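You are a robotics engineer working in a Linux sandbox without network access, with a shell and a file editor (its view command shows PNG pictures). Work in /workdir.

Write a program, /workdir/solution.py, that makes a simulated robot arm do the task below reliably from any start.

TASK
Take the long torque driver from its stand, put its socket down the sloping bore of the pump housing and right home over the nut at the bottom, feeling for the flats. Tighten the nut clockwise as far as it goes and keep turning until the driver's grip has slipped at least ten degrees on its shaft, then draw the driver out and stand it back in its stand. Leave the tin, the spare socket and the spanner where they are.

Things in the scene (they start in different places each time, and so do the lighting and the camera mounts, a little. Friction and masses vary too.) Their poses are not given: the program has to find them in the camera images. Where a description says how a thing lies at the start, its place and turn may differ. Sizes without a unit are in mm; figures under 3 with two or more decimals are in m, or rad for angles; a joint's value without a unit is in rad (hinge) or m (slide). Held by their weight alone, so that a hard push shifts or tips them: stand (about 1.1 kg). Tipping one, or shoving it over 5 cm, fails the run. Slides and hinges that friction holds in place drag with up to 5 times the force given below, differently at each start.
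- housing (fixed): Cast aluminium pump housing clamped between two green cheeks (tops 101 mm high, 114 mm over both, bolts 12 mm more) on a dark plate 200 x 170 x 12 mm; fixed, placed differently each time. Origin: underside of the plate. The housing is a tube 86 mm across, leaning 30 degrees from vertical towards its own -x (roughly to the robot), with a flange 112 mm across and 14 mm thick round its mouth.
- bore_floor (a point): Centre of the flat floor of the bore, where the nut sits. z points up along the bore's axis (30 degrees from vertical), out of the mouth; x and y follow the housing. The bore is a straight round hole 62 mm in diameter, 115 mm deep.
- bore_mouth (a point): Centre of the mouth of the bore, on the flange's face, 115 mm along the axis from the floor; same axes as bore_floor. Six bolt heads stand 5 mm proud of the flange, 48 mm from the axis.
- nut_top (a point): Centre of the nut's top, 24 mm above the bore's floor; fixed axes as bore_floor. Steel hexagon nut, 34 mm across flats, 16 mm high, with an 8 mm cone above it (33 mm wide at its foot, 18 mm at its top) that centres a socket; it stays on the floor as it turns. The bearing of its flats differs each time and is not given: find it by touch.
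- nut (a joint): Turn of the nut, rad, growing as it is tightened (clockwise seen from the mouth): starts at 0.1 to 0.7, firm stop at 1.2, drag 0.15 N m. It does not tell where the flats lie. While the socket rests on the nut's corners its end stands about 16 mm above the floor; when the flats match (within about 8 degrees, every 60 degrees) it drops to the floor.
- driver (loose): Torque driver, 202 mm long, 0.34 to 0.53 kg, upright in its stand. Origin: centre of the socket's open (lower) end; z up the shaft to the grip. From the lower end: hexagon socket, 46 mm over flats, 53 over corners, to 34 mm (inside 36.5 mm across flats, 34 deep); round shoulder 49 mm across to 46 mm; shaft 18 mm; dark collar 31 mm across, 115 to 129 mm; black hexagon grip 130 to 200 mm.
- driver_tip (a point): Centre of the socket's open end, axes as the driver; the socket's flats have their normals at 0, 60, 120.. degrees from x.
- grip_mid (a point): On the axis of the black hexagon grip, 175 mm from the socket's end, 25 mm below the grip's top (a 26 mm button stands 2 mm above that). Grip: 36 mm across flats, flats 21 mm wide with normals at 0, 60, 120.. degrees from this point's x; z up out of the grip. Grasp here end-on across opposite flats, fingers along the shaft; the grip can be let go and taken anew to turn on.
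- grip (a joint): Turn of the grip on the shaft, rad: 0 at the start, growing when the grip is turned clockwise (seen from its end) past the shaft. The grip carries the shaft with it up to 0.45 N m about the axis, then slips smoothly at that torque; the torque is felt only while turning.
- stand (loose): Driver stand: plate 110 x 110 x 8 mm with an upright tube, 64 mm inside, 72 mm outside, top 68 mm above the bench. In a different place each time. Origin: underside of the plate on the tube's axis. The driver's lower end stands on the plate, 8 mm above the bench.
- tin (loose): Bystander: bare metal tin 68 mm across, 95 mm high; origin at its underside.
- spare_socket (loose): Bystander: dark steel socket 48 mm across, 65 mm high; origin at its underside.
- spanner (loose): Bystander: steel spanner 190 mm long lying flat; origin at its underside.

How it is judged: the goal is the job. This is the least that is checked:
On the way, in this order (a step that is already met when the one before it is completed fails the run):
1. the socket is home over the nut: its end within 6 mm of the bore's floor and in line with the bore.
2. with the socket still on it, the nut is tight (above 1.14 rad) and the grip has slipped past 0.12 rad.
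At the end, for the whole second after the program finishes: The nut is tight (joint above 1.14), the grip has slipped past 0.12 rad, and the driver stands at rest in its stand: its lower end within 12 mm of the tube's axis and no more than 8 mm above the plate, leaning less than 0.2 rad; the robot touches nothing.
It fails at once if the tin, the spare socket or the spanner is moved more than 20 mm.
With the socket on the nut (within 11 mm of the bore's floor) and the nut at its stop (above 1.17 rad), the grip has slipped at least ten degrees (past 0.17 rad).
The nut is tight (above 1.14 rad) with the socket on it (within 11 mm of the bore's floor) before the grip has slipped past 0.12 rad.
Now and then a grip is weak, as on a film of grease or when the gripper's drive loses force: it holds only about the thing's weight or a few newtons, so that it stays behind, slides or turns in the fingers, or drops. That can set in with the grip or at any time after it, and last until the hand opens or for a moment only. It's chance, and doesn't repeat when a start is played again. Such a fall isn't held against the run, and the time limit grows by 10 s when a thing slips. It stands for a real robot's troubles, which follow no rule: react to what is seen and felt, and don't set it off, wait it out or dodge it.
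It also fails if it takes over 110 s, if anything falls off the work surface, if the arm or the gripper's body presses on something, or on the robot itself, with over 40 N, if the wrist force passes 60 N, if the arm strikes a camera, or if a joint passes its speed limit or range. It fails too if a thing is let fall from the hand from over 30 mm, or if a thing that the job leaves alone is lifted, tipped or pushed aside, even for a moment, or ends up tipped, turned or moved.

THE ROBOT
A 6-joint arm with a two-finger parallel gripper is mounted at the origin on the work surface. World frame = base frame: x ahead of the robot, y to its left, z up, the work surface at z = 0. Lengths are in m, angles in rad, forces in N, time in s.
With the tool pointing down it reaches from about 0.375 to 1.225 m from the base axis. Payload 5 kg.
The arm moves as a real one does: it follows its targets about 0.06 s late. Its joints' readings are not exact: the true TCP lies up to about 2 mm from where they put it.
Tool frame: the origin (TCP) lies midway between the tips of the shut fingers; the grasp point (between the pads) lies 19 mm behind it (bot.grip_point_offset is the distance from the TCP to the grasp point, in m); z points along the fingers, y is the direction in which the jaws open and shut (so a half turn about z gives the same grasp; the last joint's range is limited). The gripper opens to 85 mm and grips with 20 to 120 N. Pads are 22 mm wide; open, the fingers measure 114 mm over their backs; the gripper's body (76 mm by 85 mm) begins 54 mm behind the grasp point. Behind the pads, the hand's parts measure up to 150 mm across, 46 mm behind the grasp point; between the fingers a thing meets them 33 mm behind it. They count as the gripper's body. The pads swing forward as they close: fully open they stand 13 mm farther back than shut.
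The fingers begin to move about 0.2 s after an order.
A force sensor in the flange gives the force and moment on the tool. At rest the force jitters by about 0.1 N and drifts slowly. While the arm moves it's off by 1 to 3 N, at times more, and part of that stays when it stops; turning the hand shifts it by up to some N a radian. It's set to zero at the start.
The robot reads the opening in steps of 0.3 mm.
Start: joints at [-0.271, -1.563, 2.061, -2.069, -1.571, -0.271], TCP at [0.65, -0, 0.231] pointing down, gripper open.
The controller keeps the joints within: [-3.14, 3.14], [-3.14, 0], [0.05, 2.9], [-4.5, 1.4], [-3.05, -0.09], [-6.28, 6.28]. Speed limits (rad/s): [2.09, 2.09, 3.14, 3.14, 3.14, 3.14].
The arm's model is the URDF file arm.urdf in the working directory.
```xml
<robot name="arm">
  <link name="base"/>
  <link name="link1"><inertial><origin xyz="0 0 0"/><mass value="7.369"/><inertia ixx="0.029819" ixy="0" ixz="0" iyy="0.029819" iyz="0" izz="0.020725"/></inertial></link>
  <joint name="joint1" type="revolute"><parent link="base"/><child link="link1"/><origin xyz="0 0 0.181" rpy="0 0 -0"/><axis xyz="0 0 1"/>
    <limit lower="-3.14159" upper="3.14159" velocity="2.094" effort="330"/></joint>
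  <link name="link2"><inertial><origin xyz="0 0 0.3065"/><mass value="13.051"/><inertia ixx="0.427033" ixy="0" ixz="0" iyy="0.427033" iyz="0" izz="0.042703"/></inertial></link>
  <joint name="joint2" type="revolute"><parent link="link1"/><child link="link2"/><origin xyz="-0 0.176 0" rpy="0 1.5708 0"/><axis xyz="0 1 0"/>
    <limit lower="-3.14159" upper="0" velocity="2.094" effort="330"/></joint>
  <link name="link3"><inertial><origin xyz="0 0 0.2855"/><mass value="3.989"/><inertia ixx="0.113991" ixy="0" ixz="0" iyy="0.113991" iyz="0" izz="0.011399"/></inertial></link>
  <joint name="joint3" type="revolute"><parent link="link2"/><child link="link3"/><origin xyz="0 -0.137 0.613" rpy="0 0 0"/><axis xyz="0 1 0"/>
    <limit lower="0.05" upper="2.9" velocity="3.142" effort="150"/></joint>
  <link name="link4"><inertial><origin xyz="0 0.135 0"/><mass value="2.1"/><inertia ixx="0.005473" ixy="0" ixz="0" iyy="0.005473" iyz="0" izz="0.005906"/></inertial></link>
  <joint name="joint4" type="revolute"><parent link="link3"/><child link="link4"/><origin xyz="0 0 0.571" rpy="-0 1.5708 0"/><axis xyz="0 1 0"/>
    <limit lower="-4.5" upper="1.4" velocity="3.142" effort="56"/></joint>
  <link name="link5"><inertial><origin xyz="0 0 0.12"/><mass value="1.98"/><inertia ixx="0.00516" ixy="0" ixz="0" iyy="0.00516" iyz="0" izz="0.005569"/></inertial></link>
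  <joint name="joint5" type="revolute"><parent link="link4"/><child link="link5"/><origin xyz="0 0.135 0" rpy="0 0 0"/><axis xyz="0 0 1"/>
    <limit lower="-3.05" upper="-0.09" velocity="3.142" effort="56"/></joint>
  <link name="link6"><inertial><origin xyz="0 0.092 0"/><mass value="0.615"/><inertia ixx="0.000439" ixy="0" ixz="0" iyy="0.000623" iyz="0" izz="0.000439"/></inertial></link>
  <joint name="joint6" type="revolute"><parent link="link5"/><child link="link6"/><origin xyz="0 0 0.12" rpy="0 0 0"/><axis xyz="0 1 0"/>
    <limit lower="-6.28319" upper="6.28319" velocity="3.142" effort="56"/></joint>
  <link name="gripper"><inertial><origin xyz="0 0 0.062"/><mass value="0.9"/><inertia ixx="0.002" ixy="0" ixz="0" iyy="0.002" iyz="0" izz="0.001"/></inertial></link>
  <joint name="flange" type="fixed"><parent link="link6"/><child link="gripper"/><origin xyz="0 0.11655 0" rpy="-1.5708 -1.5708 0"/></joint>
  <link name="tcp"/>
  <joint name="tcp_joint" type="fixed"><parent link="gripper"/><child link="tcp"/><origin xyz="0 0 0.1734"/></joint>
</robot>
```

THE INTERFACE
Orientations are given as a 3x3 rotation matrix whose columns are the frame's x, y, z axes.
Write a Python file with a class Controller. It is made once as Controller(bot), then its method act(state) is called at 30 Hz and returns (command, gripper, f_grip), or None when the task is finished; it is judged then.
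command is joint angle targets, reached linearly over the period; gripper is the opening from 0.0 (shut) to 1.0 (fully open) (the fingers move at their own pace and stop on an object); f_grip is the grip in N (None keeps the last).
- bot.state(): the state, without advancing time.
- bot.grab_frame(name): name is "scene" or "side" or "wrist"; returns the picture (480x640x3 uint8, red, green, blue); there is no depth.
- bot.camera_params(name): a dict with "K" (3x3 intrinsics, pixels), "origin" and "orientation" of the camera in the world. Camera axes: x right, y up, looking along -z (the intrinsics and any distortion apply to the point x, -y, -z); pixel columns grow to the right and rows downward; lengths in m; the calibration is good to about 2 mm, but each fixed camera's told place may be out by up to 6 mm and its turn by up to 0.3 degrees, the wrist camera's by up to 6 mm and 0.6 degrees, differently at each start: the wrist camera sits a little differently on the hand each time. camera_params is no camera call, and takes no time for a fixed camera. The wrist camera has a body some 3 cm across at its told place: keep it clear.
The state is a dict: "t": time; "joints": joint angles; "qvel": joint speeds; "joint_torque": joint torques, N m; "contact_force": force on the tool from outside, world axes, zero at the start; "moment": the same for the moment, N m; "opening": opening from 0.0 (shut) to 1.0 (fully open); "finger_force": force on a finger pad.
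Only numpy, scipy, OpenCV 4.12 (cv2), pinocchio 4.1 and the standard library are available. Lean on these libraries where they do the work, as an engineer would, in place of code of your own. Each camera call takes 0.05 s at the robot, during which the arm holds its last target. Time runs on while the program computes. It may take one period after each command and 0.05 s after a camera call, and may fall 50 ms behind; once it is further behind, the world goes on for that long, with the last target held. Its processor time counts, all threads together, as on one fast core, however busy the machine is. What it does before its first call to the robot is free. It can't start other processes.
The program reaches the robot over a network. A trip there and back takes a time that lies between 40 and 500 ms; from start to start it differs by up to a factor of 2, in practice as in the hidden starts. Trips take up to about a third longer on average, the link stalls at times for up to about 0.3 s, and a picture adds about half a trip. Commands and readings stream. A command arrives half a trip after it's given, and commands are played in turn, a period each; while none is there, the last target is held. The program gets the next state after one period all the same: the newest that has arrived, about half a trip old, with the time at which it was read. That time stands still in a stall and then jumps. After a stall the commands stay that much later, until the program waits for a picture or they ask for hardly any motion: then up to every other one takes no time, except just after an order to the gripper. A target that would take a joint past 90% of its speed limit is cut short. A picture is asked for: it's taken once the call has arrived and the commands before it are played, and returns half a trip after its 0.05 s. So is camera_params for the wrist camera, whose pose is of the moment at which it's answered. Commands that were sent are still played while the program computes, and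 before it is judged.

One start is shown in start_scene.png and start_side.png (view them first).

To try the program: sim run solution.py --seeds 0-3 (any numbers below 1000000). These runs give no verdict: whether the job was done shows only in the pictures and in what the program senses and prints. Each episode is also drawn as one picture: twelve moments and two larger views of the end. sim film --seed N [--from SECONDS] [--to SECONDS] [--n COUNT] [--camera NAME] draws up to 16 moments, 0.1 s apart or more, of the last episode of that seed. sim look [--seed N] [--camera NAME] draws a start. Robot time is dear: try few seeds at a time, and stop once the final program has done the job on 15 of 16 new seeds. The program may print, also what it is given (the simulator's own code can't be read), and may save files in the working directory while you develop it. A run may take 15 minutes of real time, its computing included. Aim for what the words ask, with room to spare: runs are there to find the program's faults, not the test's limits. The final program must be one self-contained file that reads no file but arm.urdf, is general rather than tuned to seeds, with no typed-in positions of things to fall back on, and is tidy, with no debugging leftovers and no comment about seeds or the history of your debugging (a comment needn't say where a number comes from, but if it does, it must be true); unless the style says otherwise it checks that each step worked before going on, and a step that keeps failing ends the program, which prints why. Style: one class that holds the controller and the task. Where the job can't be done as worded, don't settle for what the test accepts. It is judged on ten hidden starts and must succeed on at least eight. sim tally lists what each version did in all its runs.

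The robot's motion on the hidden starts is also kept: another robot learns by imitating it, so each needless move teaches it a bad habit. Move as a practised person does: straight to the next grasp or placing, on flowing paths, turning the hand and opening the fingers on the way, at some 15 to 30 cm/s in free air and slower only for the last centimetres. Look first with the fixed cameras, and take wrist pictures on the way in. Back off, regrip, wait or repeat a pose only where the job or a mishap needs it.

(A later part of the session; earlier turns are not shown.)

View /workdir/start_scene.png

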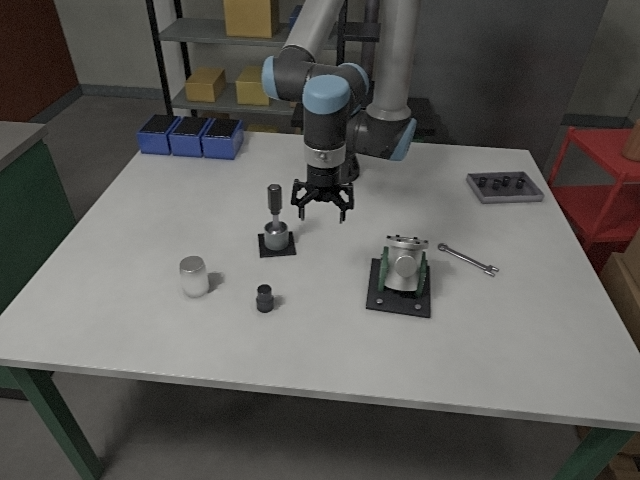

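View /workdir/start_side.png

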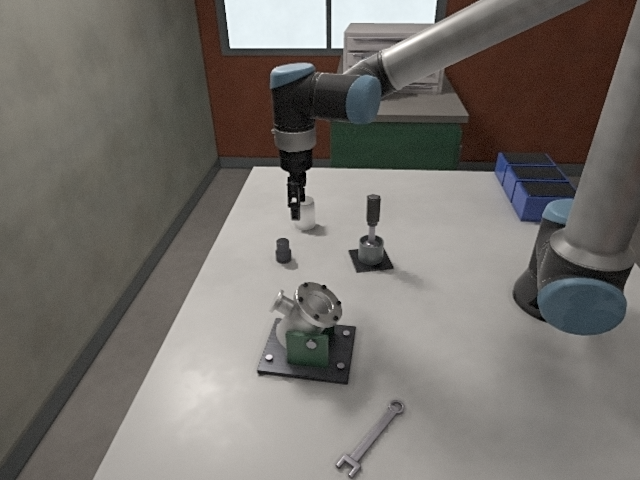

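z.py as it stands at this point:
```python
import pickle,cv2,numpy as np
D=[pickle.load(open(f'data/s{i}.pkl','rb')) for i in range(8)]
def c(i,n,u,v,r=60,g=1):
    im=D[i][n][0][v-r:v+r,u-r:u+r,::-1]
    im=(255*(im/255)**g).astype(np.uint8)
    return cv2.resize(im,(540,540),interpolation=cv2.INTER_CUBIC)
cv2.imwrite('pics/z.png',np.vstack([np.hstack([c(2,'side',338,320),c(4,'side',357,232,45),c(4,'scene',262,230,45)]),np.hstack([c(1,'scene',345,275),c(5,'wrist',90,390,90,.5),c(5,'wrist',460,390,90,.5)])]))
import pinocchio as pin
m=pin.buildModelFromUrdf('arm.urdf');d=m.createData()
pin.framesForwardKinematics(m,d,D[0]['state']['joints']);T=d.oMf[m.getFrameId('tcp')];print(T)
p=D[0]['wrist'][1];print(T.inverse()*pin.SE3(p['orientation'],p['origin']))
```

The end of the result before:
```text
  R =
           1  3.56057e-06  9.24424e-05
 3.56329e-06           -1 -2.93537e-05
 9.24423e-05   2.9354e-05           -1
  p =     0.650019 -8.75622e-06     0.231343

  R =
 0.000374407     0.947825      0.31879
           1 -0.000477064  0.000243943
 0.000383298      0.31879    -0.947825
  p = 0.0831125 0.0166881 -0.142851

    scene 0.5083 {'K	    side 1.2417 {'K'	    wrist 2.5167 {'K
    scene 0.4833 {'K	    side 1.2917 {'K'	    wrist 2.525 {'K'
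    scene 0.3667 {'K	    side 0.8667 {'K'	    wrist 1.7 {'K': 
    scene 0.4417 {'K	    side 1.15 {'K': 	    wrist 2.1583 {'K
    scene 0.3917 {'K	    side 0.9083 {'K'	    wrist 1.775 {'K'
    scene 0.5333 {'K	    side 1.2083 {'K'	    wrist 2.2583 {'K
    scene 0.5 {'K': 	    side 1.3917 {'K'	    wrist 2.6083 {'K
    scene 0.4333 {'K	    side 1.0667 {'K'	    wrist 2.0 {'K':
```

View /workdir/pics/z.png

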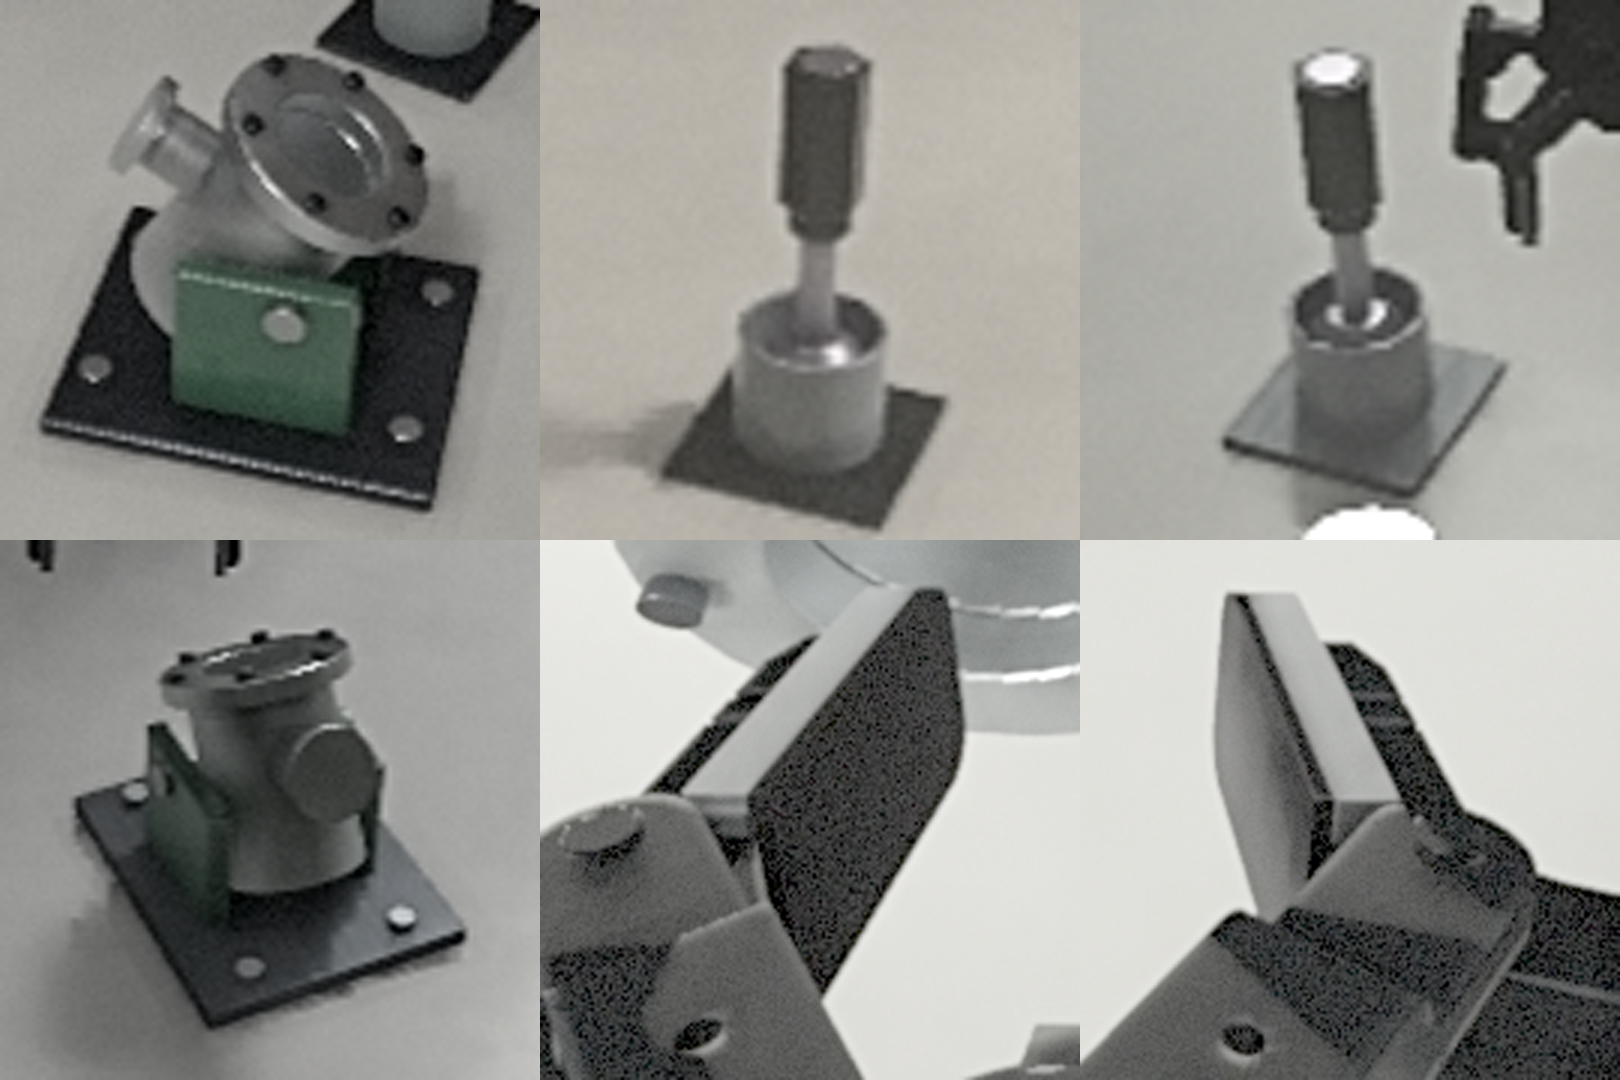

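```bash
cd /workdir; cat > geo.py <<'E'
import pickle,cv2,numpy as np
from scipy.optimize import least_squares
from scipy.spatial.transform import Rotation as Ro
D=[pickle.load(open(f'data/s{i}.pkl','rb')) for i in range(8)]
def proj(c,P):
    p=(P-c['origin'])@c['orientation']*[1,-1,-1];p=p@c['K'].T;return p[:,:2]/p[:,2:]
Rb=Ro.from_euler('y',-30,degrees=True).as_matrix()
def bolts(mx,mz,a):
    a=np.radians(a);return np.c_[.048*np.cos(a),.048*np.sin(a),a*0+.004]@Rb.T+[mx,0,mz]
def W(x,P): return np.array(P)@Ro.from_euler('z',x[2]).as_matrix().T+[x[0],x[1],0]
uv=(np.array([(275,66),(353,80),(415,155),(400,217),(316,202),(252,124),(42,420),(432,495),(479,269),(135,208),(178,272),(358,295),(172,402),(350,435),(138,125)])+.5)/4.5-.5+[278,260]
def f(x):
    P=np.vstack([bolts(x[3],x[4],np.array([-30,-90,-150,150,90,30.])),[[.1,.085,.012],[-.1,.085,.012],[-.1,-.085,.012],[.1,-.085,.012],[x[5],.057,.1],[x[6],.057,.1],[x[5],.057,.012],[x[6],.057,.012]],Rb@[x[7],0,x[8]]+[x[3],0,x[4]]])
    return (proj(D[2]['side'][1],W(x,P))-uv).ravel()
r=least_squares(f,[.55,.15,0,-.03,.14,.04,-.04,.08,-.05]);print(r.x.round(4),r.fun.round(1))
uv=np.array([(105,175),(222,196),(271,266),(221,305),(132,291),(69,232),(371,27),(321,287),(196,28)])
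def f(x):
    P=np.vstack([bolts(x[3],x[4],np.array([30,-30,-90,-150,150,90.])),[[.1,-.085,.012],[-.1,-.085,.012]],Rb@[x[5],0,x[6]]+[x[3],0,x[4]]])
    return (proj(D[0]['wrist'][1],W(x,P))-uv).ravel()
r=least_squares(f,[.7,.1,0,-.03,.14,.08,-.05]);print(r.x.round(4),r.fun.round(1))
E
python3 geo.py
```

```text
[ 0.5468  0.1786 -0.1311 -0.0264  0.1467  0.0369 -0.0519  0.0803 -0.0552] [-0.1 -0.3  0.2  0.1 -0.  -0.3 -0.3 -0.   0.   0.4  0.2  0.1 -0.8 -0.3
  1.1  0.5  1.  -1.8 -0.9 -1.8 -0.7  0.1 -0.2  2.2  0.7 -0.  -0.3  0.1
  0.  -0. ]
[ 0.6821  0.0504 -0.1784 -0.0259  0.1532  0.0816 -0.0537] [-0.4  0.4 -0.9 -0.3 -0.2 -0.1  0.4  0.   0.5 -0.4  0.1  0.2  1.3 -0.8
 -0.3  1.4  0.  -0. ]
```

```bash
cd /workdir; cat > p_head.py <<'E'
"""Tighten the nut at the bottom of the pump housing's bore with the torque driver.

Things are found by fitting the edges of simple solid models to the pictures.
The task is a generator that yields once per control period.  Poses are 4x4 matrices.
"""
from collections import deque
from types import SimpleNamespace

import cv2
import numpy as np
import pinocchio as pin
from scipy.linalg import block_diag

cv2.setNumThreads(1)
inv, norm = np.linalg.inv, np.linalg.norm
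MM, DEG, DT = 1e-3, np.pi / 180, 1 / 30


def pose(xyz=(0, 0, 0), rotvec=(0, 0, 0)):
    T = np.eye(4)
    T[:3, :3], T[:3, 3] = pin.exp3(np.array(rotvec, float)), xyz
    return T


def screw(z=0.0, angle=0.0):
    """A shift along and a turn about the z axis."""
    return pose((0, 0, z), (0, 0, angle))


def apply(T, points):
    return points @ T[:3, :3].T + T[:3, 3]


def grid(half_x, half_y, step):
    """Shifts in the xy plane."""
    x, y = np.meshgrid(np.arange(-half_x, half_x + step / 2, step),
                       np.arange(-half_y, half_y + step / 2, step))
    return np.c_[x.ravel(), y.ravel(), np.zeros(x.size)]


def spread(mm, deg):
    """Covariance of a pose from its standard deviations along and about its own axes."""
    return np.diag(np.r_[np.ones(3) * mm * MM, np.ones(3) * deg * DEG] ** 2)


MOUTH = pose((-0.0275, 0, 0.148), (0, -30 * DEG, 0))    # bore's mouth in the housing's frame
BORE_DEPTH = 0.115
NUT_HEIGHT = 0.016
PLATE_TOP, TUBE_TOP = 0.008, 0.068                      # of the stand
DRIVER_LENGTH = 0.202
FLIP = pose(rotvec=(np.pi, 0, 0))                       # the hand points down the driver
BENCH_CENTRE, BENCH_HALF = (0.65, 0, 0), (0.38, 0.6)    # the part of the bench that is searched
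DARK, PLAIN, UNSEEN = range(3)                          # how a solid's edges show in a picture


class Controller:
E
cat > p_vis.py <<'E'
    # ------------------------------------------------------------------ models

    @staticmethod
    def _model(solids):
        """Edge samples and face planes of convex prisms (frame, outline, z0, z1, tone), in mm."""
        samples, hulls = [], []
        for frame, outline, z0, z1, tone in solids:
            ring = np.c_[outline, np.zeros(len(outline))] * MM
            side = np.roll(ring, -1, 0) - ring
            up = np.array([0, 0, 1.0])
            out = np.cross(side, up) / norm(side, axis=1)[:, None]
            low, high = ring + up * z0 * MM, ring + up * z1 * MM
            R = frame[:3, :3]
            if z1 > z0:
                normals = np.vstack([out, -up, up]) @ R.T
                corners = apply(frame, np.vstack([low, low[0], high[0]]))
                hulls.append((normals, (normals * corners).sum(1)))
            if tone == UNSEEN:
                continue
            for i in range(len(ring)):
                edges = [(high[i], side[i], up, out[i], tone == PLAIN)]
                if z1 > z0:
                    edges += [(low[i], side[i], -up, out[i], tone == PLAIN),
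                              (low[i], high[i] - low[i], out[i - 1], out[i],
                               tone == PLAIN and len(ring) <= 6)]
                for start, run, face_a, face_b, crease in edges:
                    count = max(1, round(norm(run) / (3 * MM)))
                    along = (np.arange(count)[:, None] + 0.5) / count
                    rest = np.r_[R @ run / norm(run), R @ face_a, R @ face_b, crease, tone == DARK]
                    samples.append(np.c_[apply(frame, start + along * run), np.tile(rest, (count, 1))])
        s = np.vstack(samples)
        return SimpleNamespace(point=s[:, :3], tangent=s[:, 3:6], face_a=s[:, 6:9], face_b=s[:, 9:12],
                               crease=s[:, 12] > 0, dark=s[:, 13] > 0, hulls=hulls)

    def _build_models(self):
        def box(x0, x1, y0, y1, z0, z1, tone):
            y0, y1 = sorted((y0, y1))
            return np.eye(4), [(x0, y0), (x1, y0), (x1, y1), (x0, y1)], z0, z1, tone

        def rod(across, z0, z1, tone, frame=np.eye(4), sides=32):
            a = (np.arange(sides) + 0.5) * 2 * np.pi / sides
            return frame, np.c_[np.cos(a), np.sin(a)] * across / 2 / np.cos(np.pi / sides), z0, z1, tone

        port = MOUTH @ pose((0, 0, -0.054), (0, np.pi / 2, 0))
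        bolts = [MOUTH @ screw(0, a * DEG) @ pose((0.048, 0, 0)) for a in range(30, 360, 60)]
        solids = {
            "housing": [box(-100, 100, -85, 85, 0, 12, DARK),
                        box(-52, 37, 43, 57, 12, 101, UNSEEN), box(-52, 37, -57, -43, 12, 101, UNSEEN),
                        rod(86, -130, -14, UNSEEN, MOUTH, 12), rod(112, -14, 0, PLAIN, MOUTH, 64),
                        rod(62, 0, 0, PLAIN, MOUTH, 48),
                        rod(36, 40, 74, UNSEEN, port, 8), rod(56, 74, 82, UNSEEN, port, 12)]
                       + [rod(9.5, 0, 5, DARK, bolt, 12) for bolt in bolts],
            "stand": [box(-55, 55, -55, 55, 0, 8, DARK), rod(72, 8, 68, PLAIN), rod(64, 68, 68, PLAIN)],
            "driver": [rod(46, 0, 34, PLAIN, sides=6), rod(49, 34, 46, PLAIN), rod(18, 46, 115, PLAIN, sides=16),
                       rod(31, 115, 129, DARK, sides=16), rod(36, 130, 200, DARK, sides=6),
                       rod(26, 202, 202, PLAIN)],
            "open hand": [box(-38, 38, -75, 75, -300, -65, UNSEEN)]
                         + [part for s in (-1, 1) for part in (
                             box(-11, 11, 42.5 * s, 50 * s, -51, -13.5, PLAIN),
                             box(-7, 7, 51 * s, 57 * s, -65, -17, UNSEEN),
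                             box(-19, 19, 35 * s, 66 * s, -65, -52, UNSEEN))],
        }
        return {name: self._model(parts) for name, parts in solids.items()}

    # ------------------------------------------------------------------ vision

    @staticmethod
    def _camera_pose(params):
        """The pose of a camera, with z ahead and y down."""
        T = np.eye(4)
        T[:3, :3], T[:3, 3] = params["orientation"], params["origin"]
        return T @ FLIP

    @staticmethod
    def _view(rgb, K, camera, cov, blur):
        """A picture with its camera, and its gradient directions for coarse searches."""
        grey = cv2.cvtColor(rgb, cv2.COLOR_RGB2GRAY).astype(np.float32)
        soft = cv2.GaussianBlur(np.log(grey + 20), (0, 0), blur)
        gx, gy = (cv2.Sobel(soft, -1, dx, 1 - dx, scale=blur / 8) for dx in (1, 0))
        size = cv2.magnitude(gx, gy) + 0.04
        return SimpleNamespace(rgb=rgb, K=K, camera=camera, cov=cov, grey=cv2.GaussianBlur(grey, (0, 0), 0.7),
                               slope=cv2.merge([gx / size, gy / size]))

    @staticmethod
    def _project(view, points):
        p = apply(inv(view.camera), points) @ view.K.T
        return p[..., :2] / p[..., 2:]

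    def _edges(self, view, name, poses):
        """The edge samples of one thing that a view sees, with their pixels and outward normals."""
        model, T, eye = self.models[name], poses[name], view.camera[:3, 3]
        to_eye = apply(inv(T), eye) - model.point
        a, b = (model.face_a * to_eye).sum(1) > 0, (model.face_b * to_eye).sum(1) > 0
        index = np.flatnonzero((a ^ b) | (a & b & model.crease))
        points = apply(T, model.point[index])
        pixels = self._project(view, points)
        seen = ((pixels > 4) & (pixels < (635, 475))).all(1)
        for other, T_other in poses.items():
            start = apply(inv(T_other), points)
            ray = apply(inv(T_other), eye) - start
            for normals, offsets in self.models[other].hulls:
                rate = normals @ ray.T + 1e-12
                t = (offsets[:, None] - 0.3 * MM - normals @ start.T) / rate
                enter, leave = np.where(rate < 0, t, 0).max(0), np.where(rate > 0, t, 1).min(0)
                seen &= np.maximum(enter, 0) >= np.minimum(leave, 1)
        index, points, pixels = index[seen], points[seen], pixels[seen]
        along, outward = (self._project(view, points + 1e-4 * d[index] @ T[:3, :3].T) - pixels
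                          for d in (model.tangent, model.face_a + model.face_b))
        normals = along[:, ::-1] * (1, -1) / (norm(along, axis=1)[:, None] + 1e-12)
        normals[(normals * outward).sum(1) < 0] *= -1
        return SimpleNamespace(local=model.point[index], points=points, pixels=pixels,
                               normals=normals, dark=model.dark[index])

    def _scores(self, views, name, poses, shifts, samples=80):
        """How well the pictures' edges match a thing at each shift from its pose (at most 1)."""
        total = np.zeros(len(shifts))
        for view in views:
            e = self._edges(view, name, poses)
            if len(e.points) < 10:
                continue
            pick = np.linspace(0, len(e.points) - 1, samples).astype(int)
            base = (apply(inv(view.camera), e.points[pick]) @ view.K.T).astype(np.float32)
            moved = (shifts @ view.camera[:3, :3] @ view.K.T).astype(np.float32)
            u, v, w = (base[:, k, None] + moved[:, k] for k in range(3))
            slope = cv2.remap(view.slope, u / w, v / w, cv2.INTER_NEAREST)
            normals = e.normals[pick].astype(np.float32)
            match = slope[..., 0] * normals[:, :1] + slope[..., 1] * normals[:, 1:]
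            match = np.maximum(match, np.where(e.dark[pick], 0, -1).astype(np.float32)[:, None])
            total += (match * match).mean(0)
        return total / len(views)

    def _search(self, views, name, guesses, shifts, others=None, samples=80):
        """The best of all shifts of all guessed poses, as (score, pose)."""
        found = []
        for T in guesses:
            scores = self._scores(views, name, {**(others or {}), name: T}, shifts, samples)
            found.append((scores.max(), pose(shifts[scores.argmax()]) @ T))
        return max(found, key=lambda f: f[0])

    @staticmethod
    def _match(view, e, reach):
        """For each edge sample, the distance to the picture's edge in pixels, and its weight."""
        steps = np.arange(-reach - 1, reach + 1.01, 0.5)
        line = e.pixels[:, None] + steps[:, None] * e.normals[:, None]
        aside = e.normals[:, None, ::-1] * (1, -1)
        profile = sum(cv2.remap(view.grey, (line + k * aside).astype(np.float32), None, cv2.INTER_LINEAR,
                                borderMode=cv2.BORDER_REPLICATE) for k in (-1, 0, 1)) / 3
        slope = profile[:, 2:] - profile[:, :-2]
        slope = np.where(e.dark[:, None], slope, abs(slope))
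        before, here, after, steps = slope[:, :-2], slope[:, 1:-1], slope[:, 2:], steps[2:-2]
        peaks = np.where((here >= before) & (here > after) & (here > 2), here, 0)
        best = np.arange(len(peaks)), (np.sqrt(peaks) * np.exp(-(steps / reach) ** 2)).argmax(1)
        bend = np.minimum(before[best] - 2 * here[best] + after[best], -1e-6)
        fine = np.clip(0.25 * (before[best] - after[best]) / bend, -0.25, 0.25)
        return steps[best[1]] + fine, np.minimum(peaks[best] / 12, 1)

    def _fit(self, views, poses, covs, reaches=(5, 4, 3, 2, 2)):
        """Adjust the views' cameras and the poses named in covs to the edges, in place.

        covs holds the prior covariances.  Returns the share of each thing's edges that were found.
        """
        names = list(covs)
        prior = inv(block_diag(*covs.values(), *(view.cov for view in views)))
        starts = [poses[name] for name in names] + [view.camera for view in views]
        x = np.zeros(len(prior))
        for reach in reaches:
            information, pull = prior.copy(), -prior @ x
            found = {name: [False] for name in names}
            for j, view in enumerate(views, len(names)):
                for i, name in enumerate(names):
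                    e = self._edges(view, name, poses)
                    if len(e.points) == 0:
                        continue
                    gap, weight = self._match(view, e, reach)
                    found[name].extend((weight > 0) & (abs(gap) < 1.5))
                    weight = weight / (1 + (gap / (0.4 * reach)) ** 2) / 2
                    p = apply(inv(view.camera), e.points)
                    in_camera = np.c_[e.normals, -(e.normals * p[:, :2]).sum(1) / p[:, 2]] * view.K[0, 0] / p[:, 2:]
                    in_thing = in_camera @ view.camera[:3, :3].T @ poses[name][:3, :3]
                    J = np.zeros((len(p), len(x)))
                    J[:, 6 * i:6 * i + 6] = np.c_[in_thing, np.cross(e.local, in_thing)]
                    J[:, 6 * j:6 * j + 6] = -np.c_[in_camera, np.cross(p, in_camera)]
                    information += J.T * weight @ J
                    pull += J.T @ (weight * gap)
            x += np.linalg.solve(information, pull)
            moved = [T @ pose(d[:3], d[3:]) for T, d in zip(starts, x.reshape(-1, 6))]
            poses.update(zip(names, moved))
            for view, camera in zip(views, moved[len(names):]):
                view.camera = camera
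        cov = inv(information)
        for j, view in enumerate(views, len(names)):
            view.cov = cov[6 * j:6 * j + 6, 6 * j:6 * j + 6]
        return {name: np.mean(hits) for name, hits in found.items()}

    def _find_housing(self, views):
        """Search for the housing round the greenest place on the bench: its cheeks."""
        places = grid(*BENCH_HALF, 0.01) + BENCH_CENTRE
        votes = np.ones(len(places))
        for view in views:
            r, g, b = cv2.split(cv2.blur(view.rgb, (3, 3)).astype(np.float32))
            green = cv2.blur((g > 1.15 * np.maximum(r, b) + 3).astype(np.float32), (61, 61))
            pixels = self._project(view, places + (0, 0, 0.06)).astype(np.float32)
            votes *= cv2.remap(cv2.blur(green, (21, 21)), pixels[None], None, cv2.INTER_LINEAR)[0] + 0.003
        place = places[votes.argmax()]
        guesses = [pose(place, (0, 0, yaw * DEG)) for yaw in range(-60, 61, 6)]
        return self._search(views, "housing", guesses, grid(0.06, 0.09, 0.006))[1]

    def _find_stand(self, views, others):
        """Search for the upright driver; of the likeliest places take the one that has the stand."""
        shifts = grid(*BENCH_HALF, 0.006)
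        upright = pose(BENCH_CENTRE) @ screw(PLATE_TOP)
        scores = self._scores(views, "driver", {"driver": upright, "stand": pose(BENCH_CENTRE)}, shifts, 40)
        found = []
        for _ in range(3):
            best = scores.argmax()
            guesses = [pose(shifts[best] + BENCH_CENTRE, (0, 0, yaw * DEG)) for yaw in range(0, 90, 10)]
            score, stand = self._search(views, "stand", guesses, grid(0.012, 0.012, 0.003), others)
            found.append((score + scores[best], stand, pose(shifts[best]) @ upright))
            scores[norm(shifts - shifts[best], axis=1) < 0.03] = 0
        return max(found, key=lambda f: f[0])[1:]
E
cat > dv.py <<'E'
import cv2,numpy as np
def overlay(c,view,poses,centre=None,r=60,out=480,g=0.7):
    if centre is None: u,v,r=320,240,240
    else: u,v=c._project(view,np.array(centre)).round().astype(int)
    s=out/(2*r);M=np.array([[s,0,-(u-r)*s],[0,s,-(v-r)*s]])
    im=cv2.warpAffine((255*(view.rgb[...,::-1]/255)**g).astype(np.uint8),M,(out,out),flags=cv2.INTER_CUBIC)
    for n in poses:
        e=c._edges(view,n,poses)
        for p,d in zip(e.pixels,e.dark):
            q=M@[*p,1];cv2.circle(im,(int(q[0]*16),int(q[1]*16)),14,(0,0,255) if d else (0,255,255),-1,cv2.LINE_AA,4)
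    return im
def sheet(ims,n,f):
    ims=list(ims)
    while len(ims)%n: ims.append(ims[0]*0)
    cv2.imwrite(f,np.vstack([np.hstack(ims[i:i+n]) for i in range(0,len(ims),n)]))
E
cat > t1.py <<'E'
import os;os.environ['OPENBLAS_NUM_THREADS']='1'
exec(open('p_head.py').read()+open('p_vis.py').read())
import pickle,time,dv
c=Controller();c.models=c._build_models();ims=[];R=[]
H=pose((.65,0,.2313))@FLIP
for i in range(8):
    d=pickle.load(open(f'data/s{i}.pkl','rb'));t=time.process_time()
    V=[c._view(d[n][0],d[n][1]['K'],c._camera_pose(d[n][1]),spread(3,.15),1.3) for n in('scene','side')]
    P={'housing':c._find_housing(V)};t1=time.process_time()
    P['stand'],P['driver']=c._find_stand(V,{});t2=time.process_time()
    P['open hand']=H
    f=spread((10,10,.05),(.02,.02,5))
    q=c._fit(V,P,dict(housing=f,stand=f,driver=f));t3=time.process_time()
    print(i,np.round([t1-t,t2-t1,t3-t2],2),{k:(round(v,2),P[k][:2,3].round(4),round(np.arctan2(P[k][1,0],P[k][0,0])/DEG,1)) for k,v in q.items()})
    R.append((d,P))
    if i in(0,1,4):
      ims+=[dv.overlay(c,v,P,P[n][:3,3]+[0,0,.08]) for v in V for n in('housing','stand')]
dv.sheet(ims,4,'pics/z.png');pickle.dump(R,open('data/fit.pkl','wb'))
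E
python3 t1.py | sed 's/np.float64//g;s/array//g'
```

View /workdir/pics/z.png

```text
0 [0.11 0.09 0.06] {'housing': ((0.1), ([ 0.5194, -0.6492]), (67.4)), 'stand': ((0.91), ([ 0.5981, -0.2205]), (13.2)), 'driver': ((0.95), ([ 0.5984, -0.2213]), (-7.3))}
1 [0.08 0.07 0.07] {'housing': ((0.34), ([ 0.2571, -0.5323]), (0.0)), 'stand': ((0.96), ([ 0.5106, -0.352 ]), (84.8)), 'driver': ((0.92), ([ 0.5106, -0.3522]), (-2.5))}
2 [0.07 0.06 0.06] {'housing': ((0.09), ([ 0.3831, -0.5243]), (8.4)), 'stand': ((0.99), ([ 0.465 , -0.1193]), (64.6)), 'driver': ((0.95), ([ 0.4646, -0.1192]), (2.0))}
3 [0.07 0.06 0.06] {'housing': ((0.29), ([ 0.2463, -0.5365]), (0.2)), 'stand': ((0.97), ([ 0.3804, -0.2189]), (71.1)), 'driver': ((0.96), ([ 0.3799, -0.2191]), (-10.0))}
4 [0.08 0.06 0.07] {'housing': ((0.21), ([ 0.276 , -0.5297]), (2.3)), 'stand': ((0.93), ([ 0.4767, -0.1604]), (71.1)), 'driver': ((0.94), ([ 0.477 , -0.1603]), (-7.4))}
5 [0.07 0.06 0.07] {'housing': ((0.31), ([ 0.2415, -0.5442]), (-0.4)), 'stand': ((0.98), ([ 0.4594, -0.3373]), (64.4)), 'driver': ((0.9), ([ 0.4592, -0.3375]), (2.5))}
6 [0.07 0.06 0.06] {'housing': ((0.07), ([ 0.4568, -0.5458]), (3.1)), 'stand': ((0.97), ([ 0.5346, -0.2514]), (80.1)), 'driver': ((0.96), ([ 0.5332, -0.2528]), (0.6))}
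7 [0.08 0.07 0.07] {'housing': ((0.97), ([0.6339, 0.1049]), (-2.3)), 'stand': ((0.99), ([ 0.4976, -0.2589]), (18.3)), 'driver': ((0.94), ([ 0.4975, -0.2589]), (0.8))}
```

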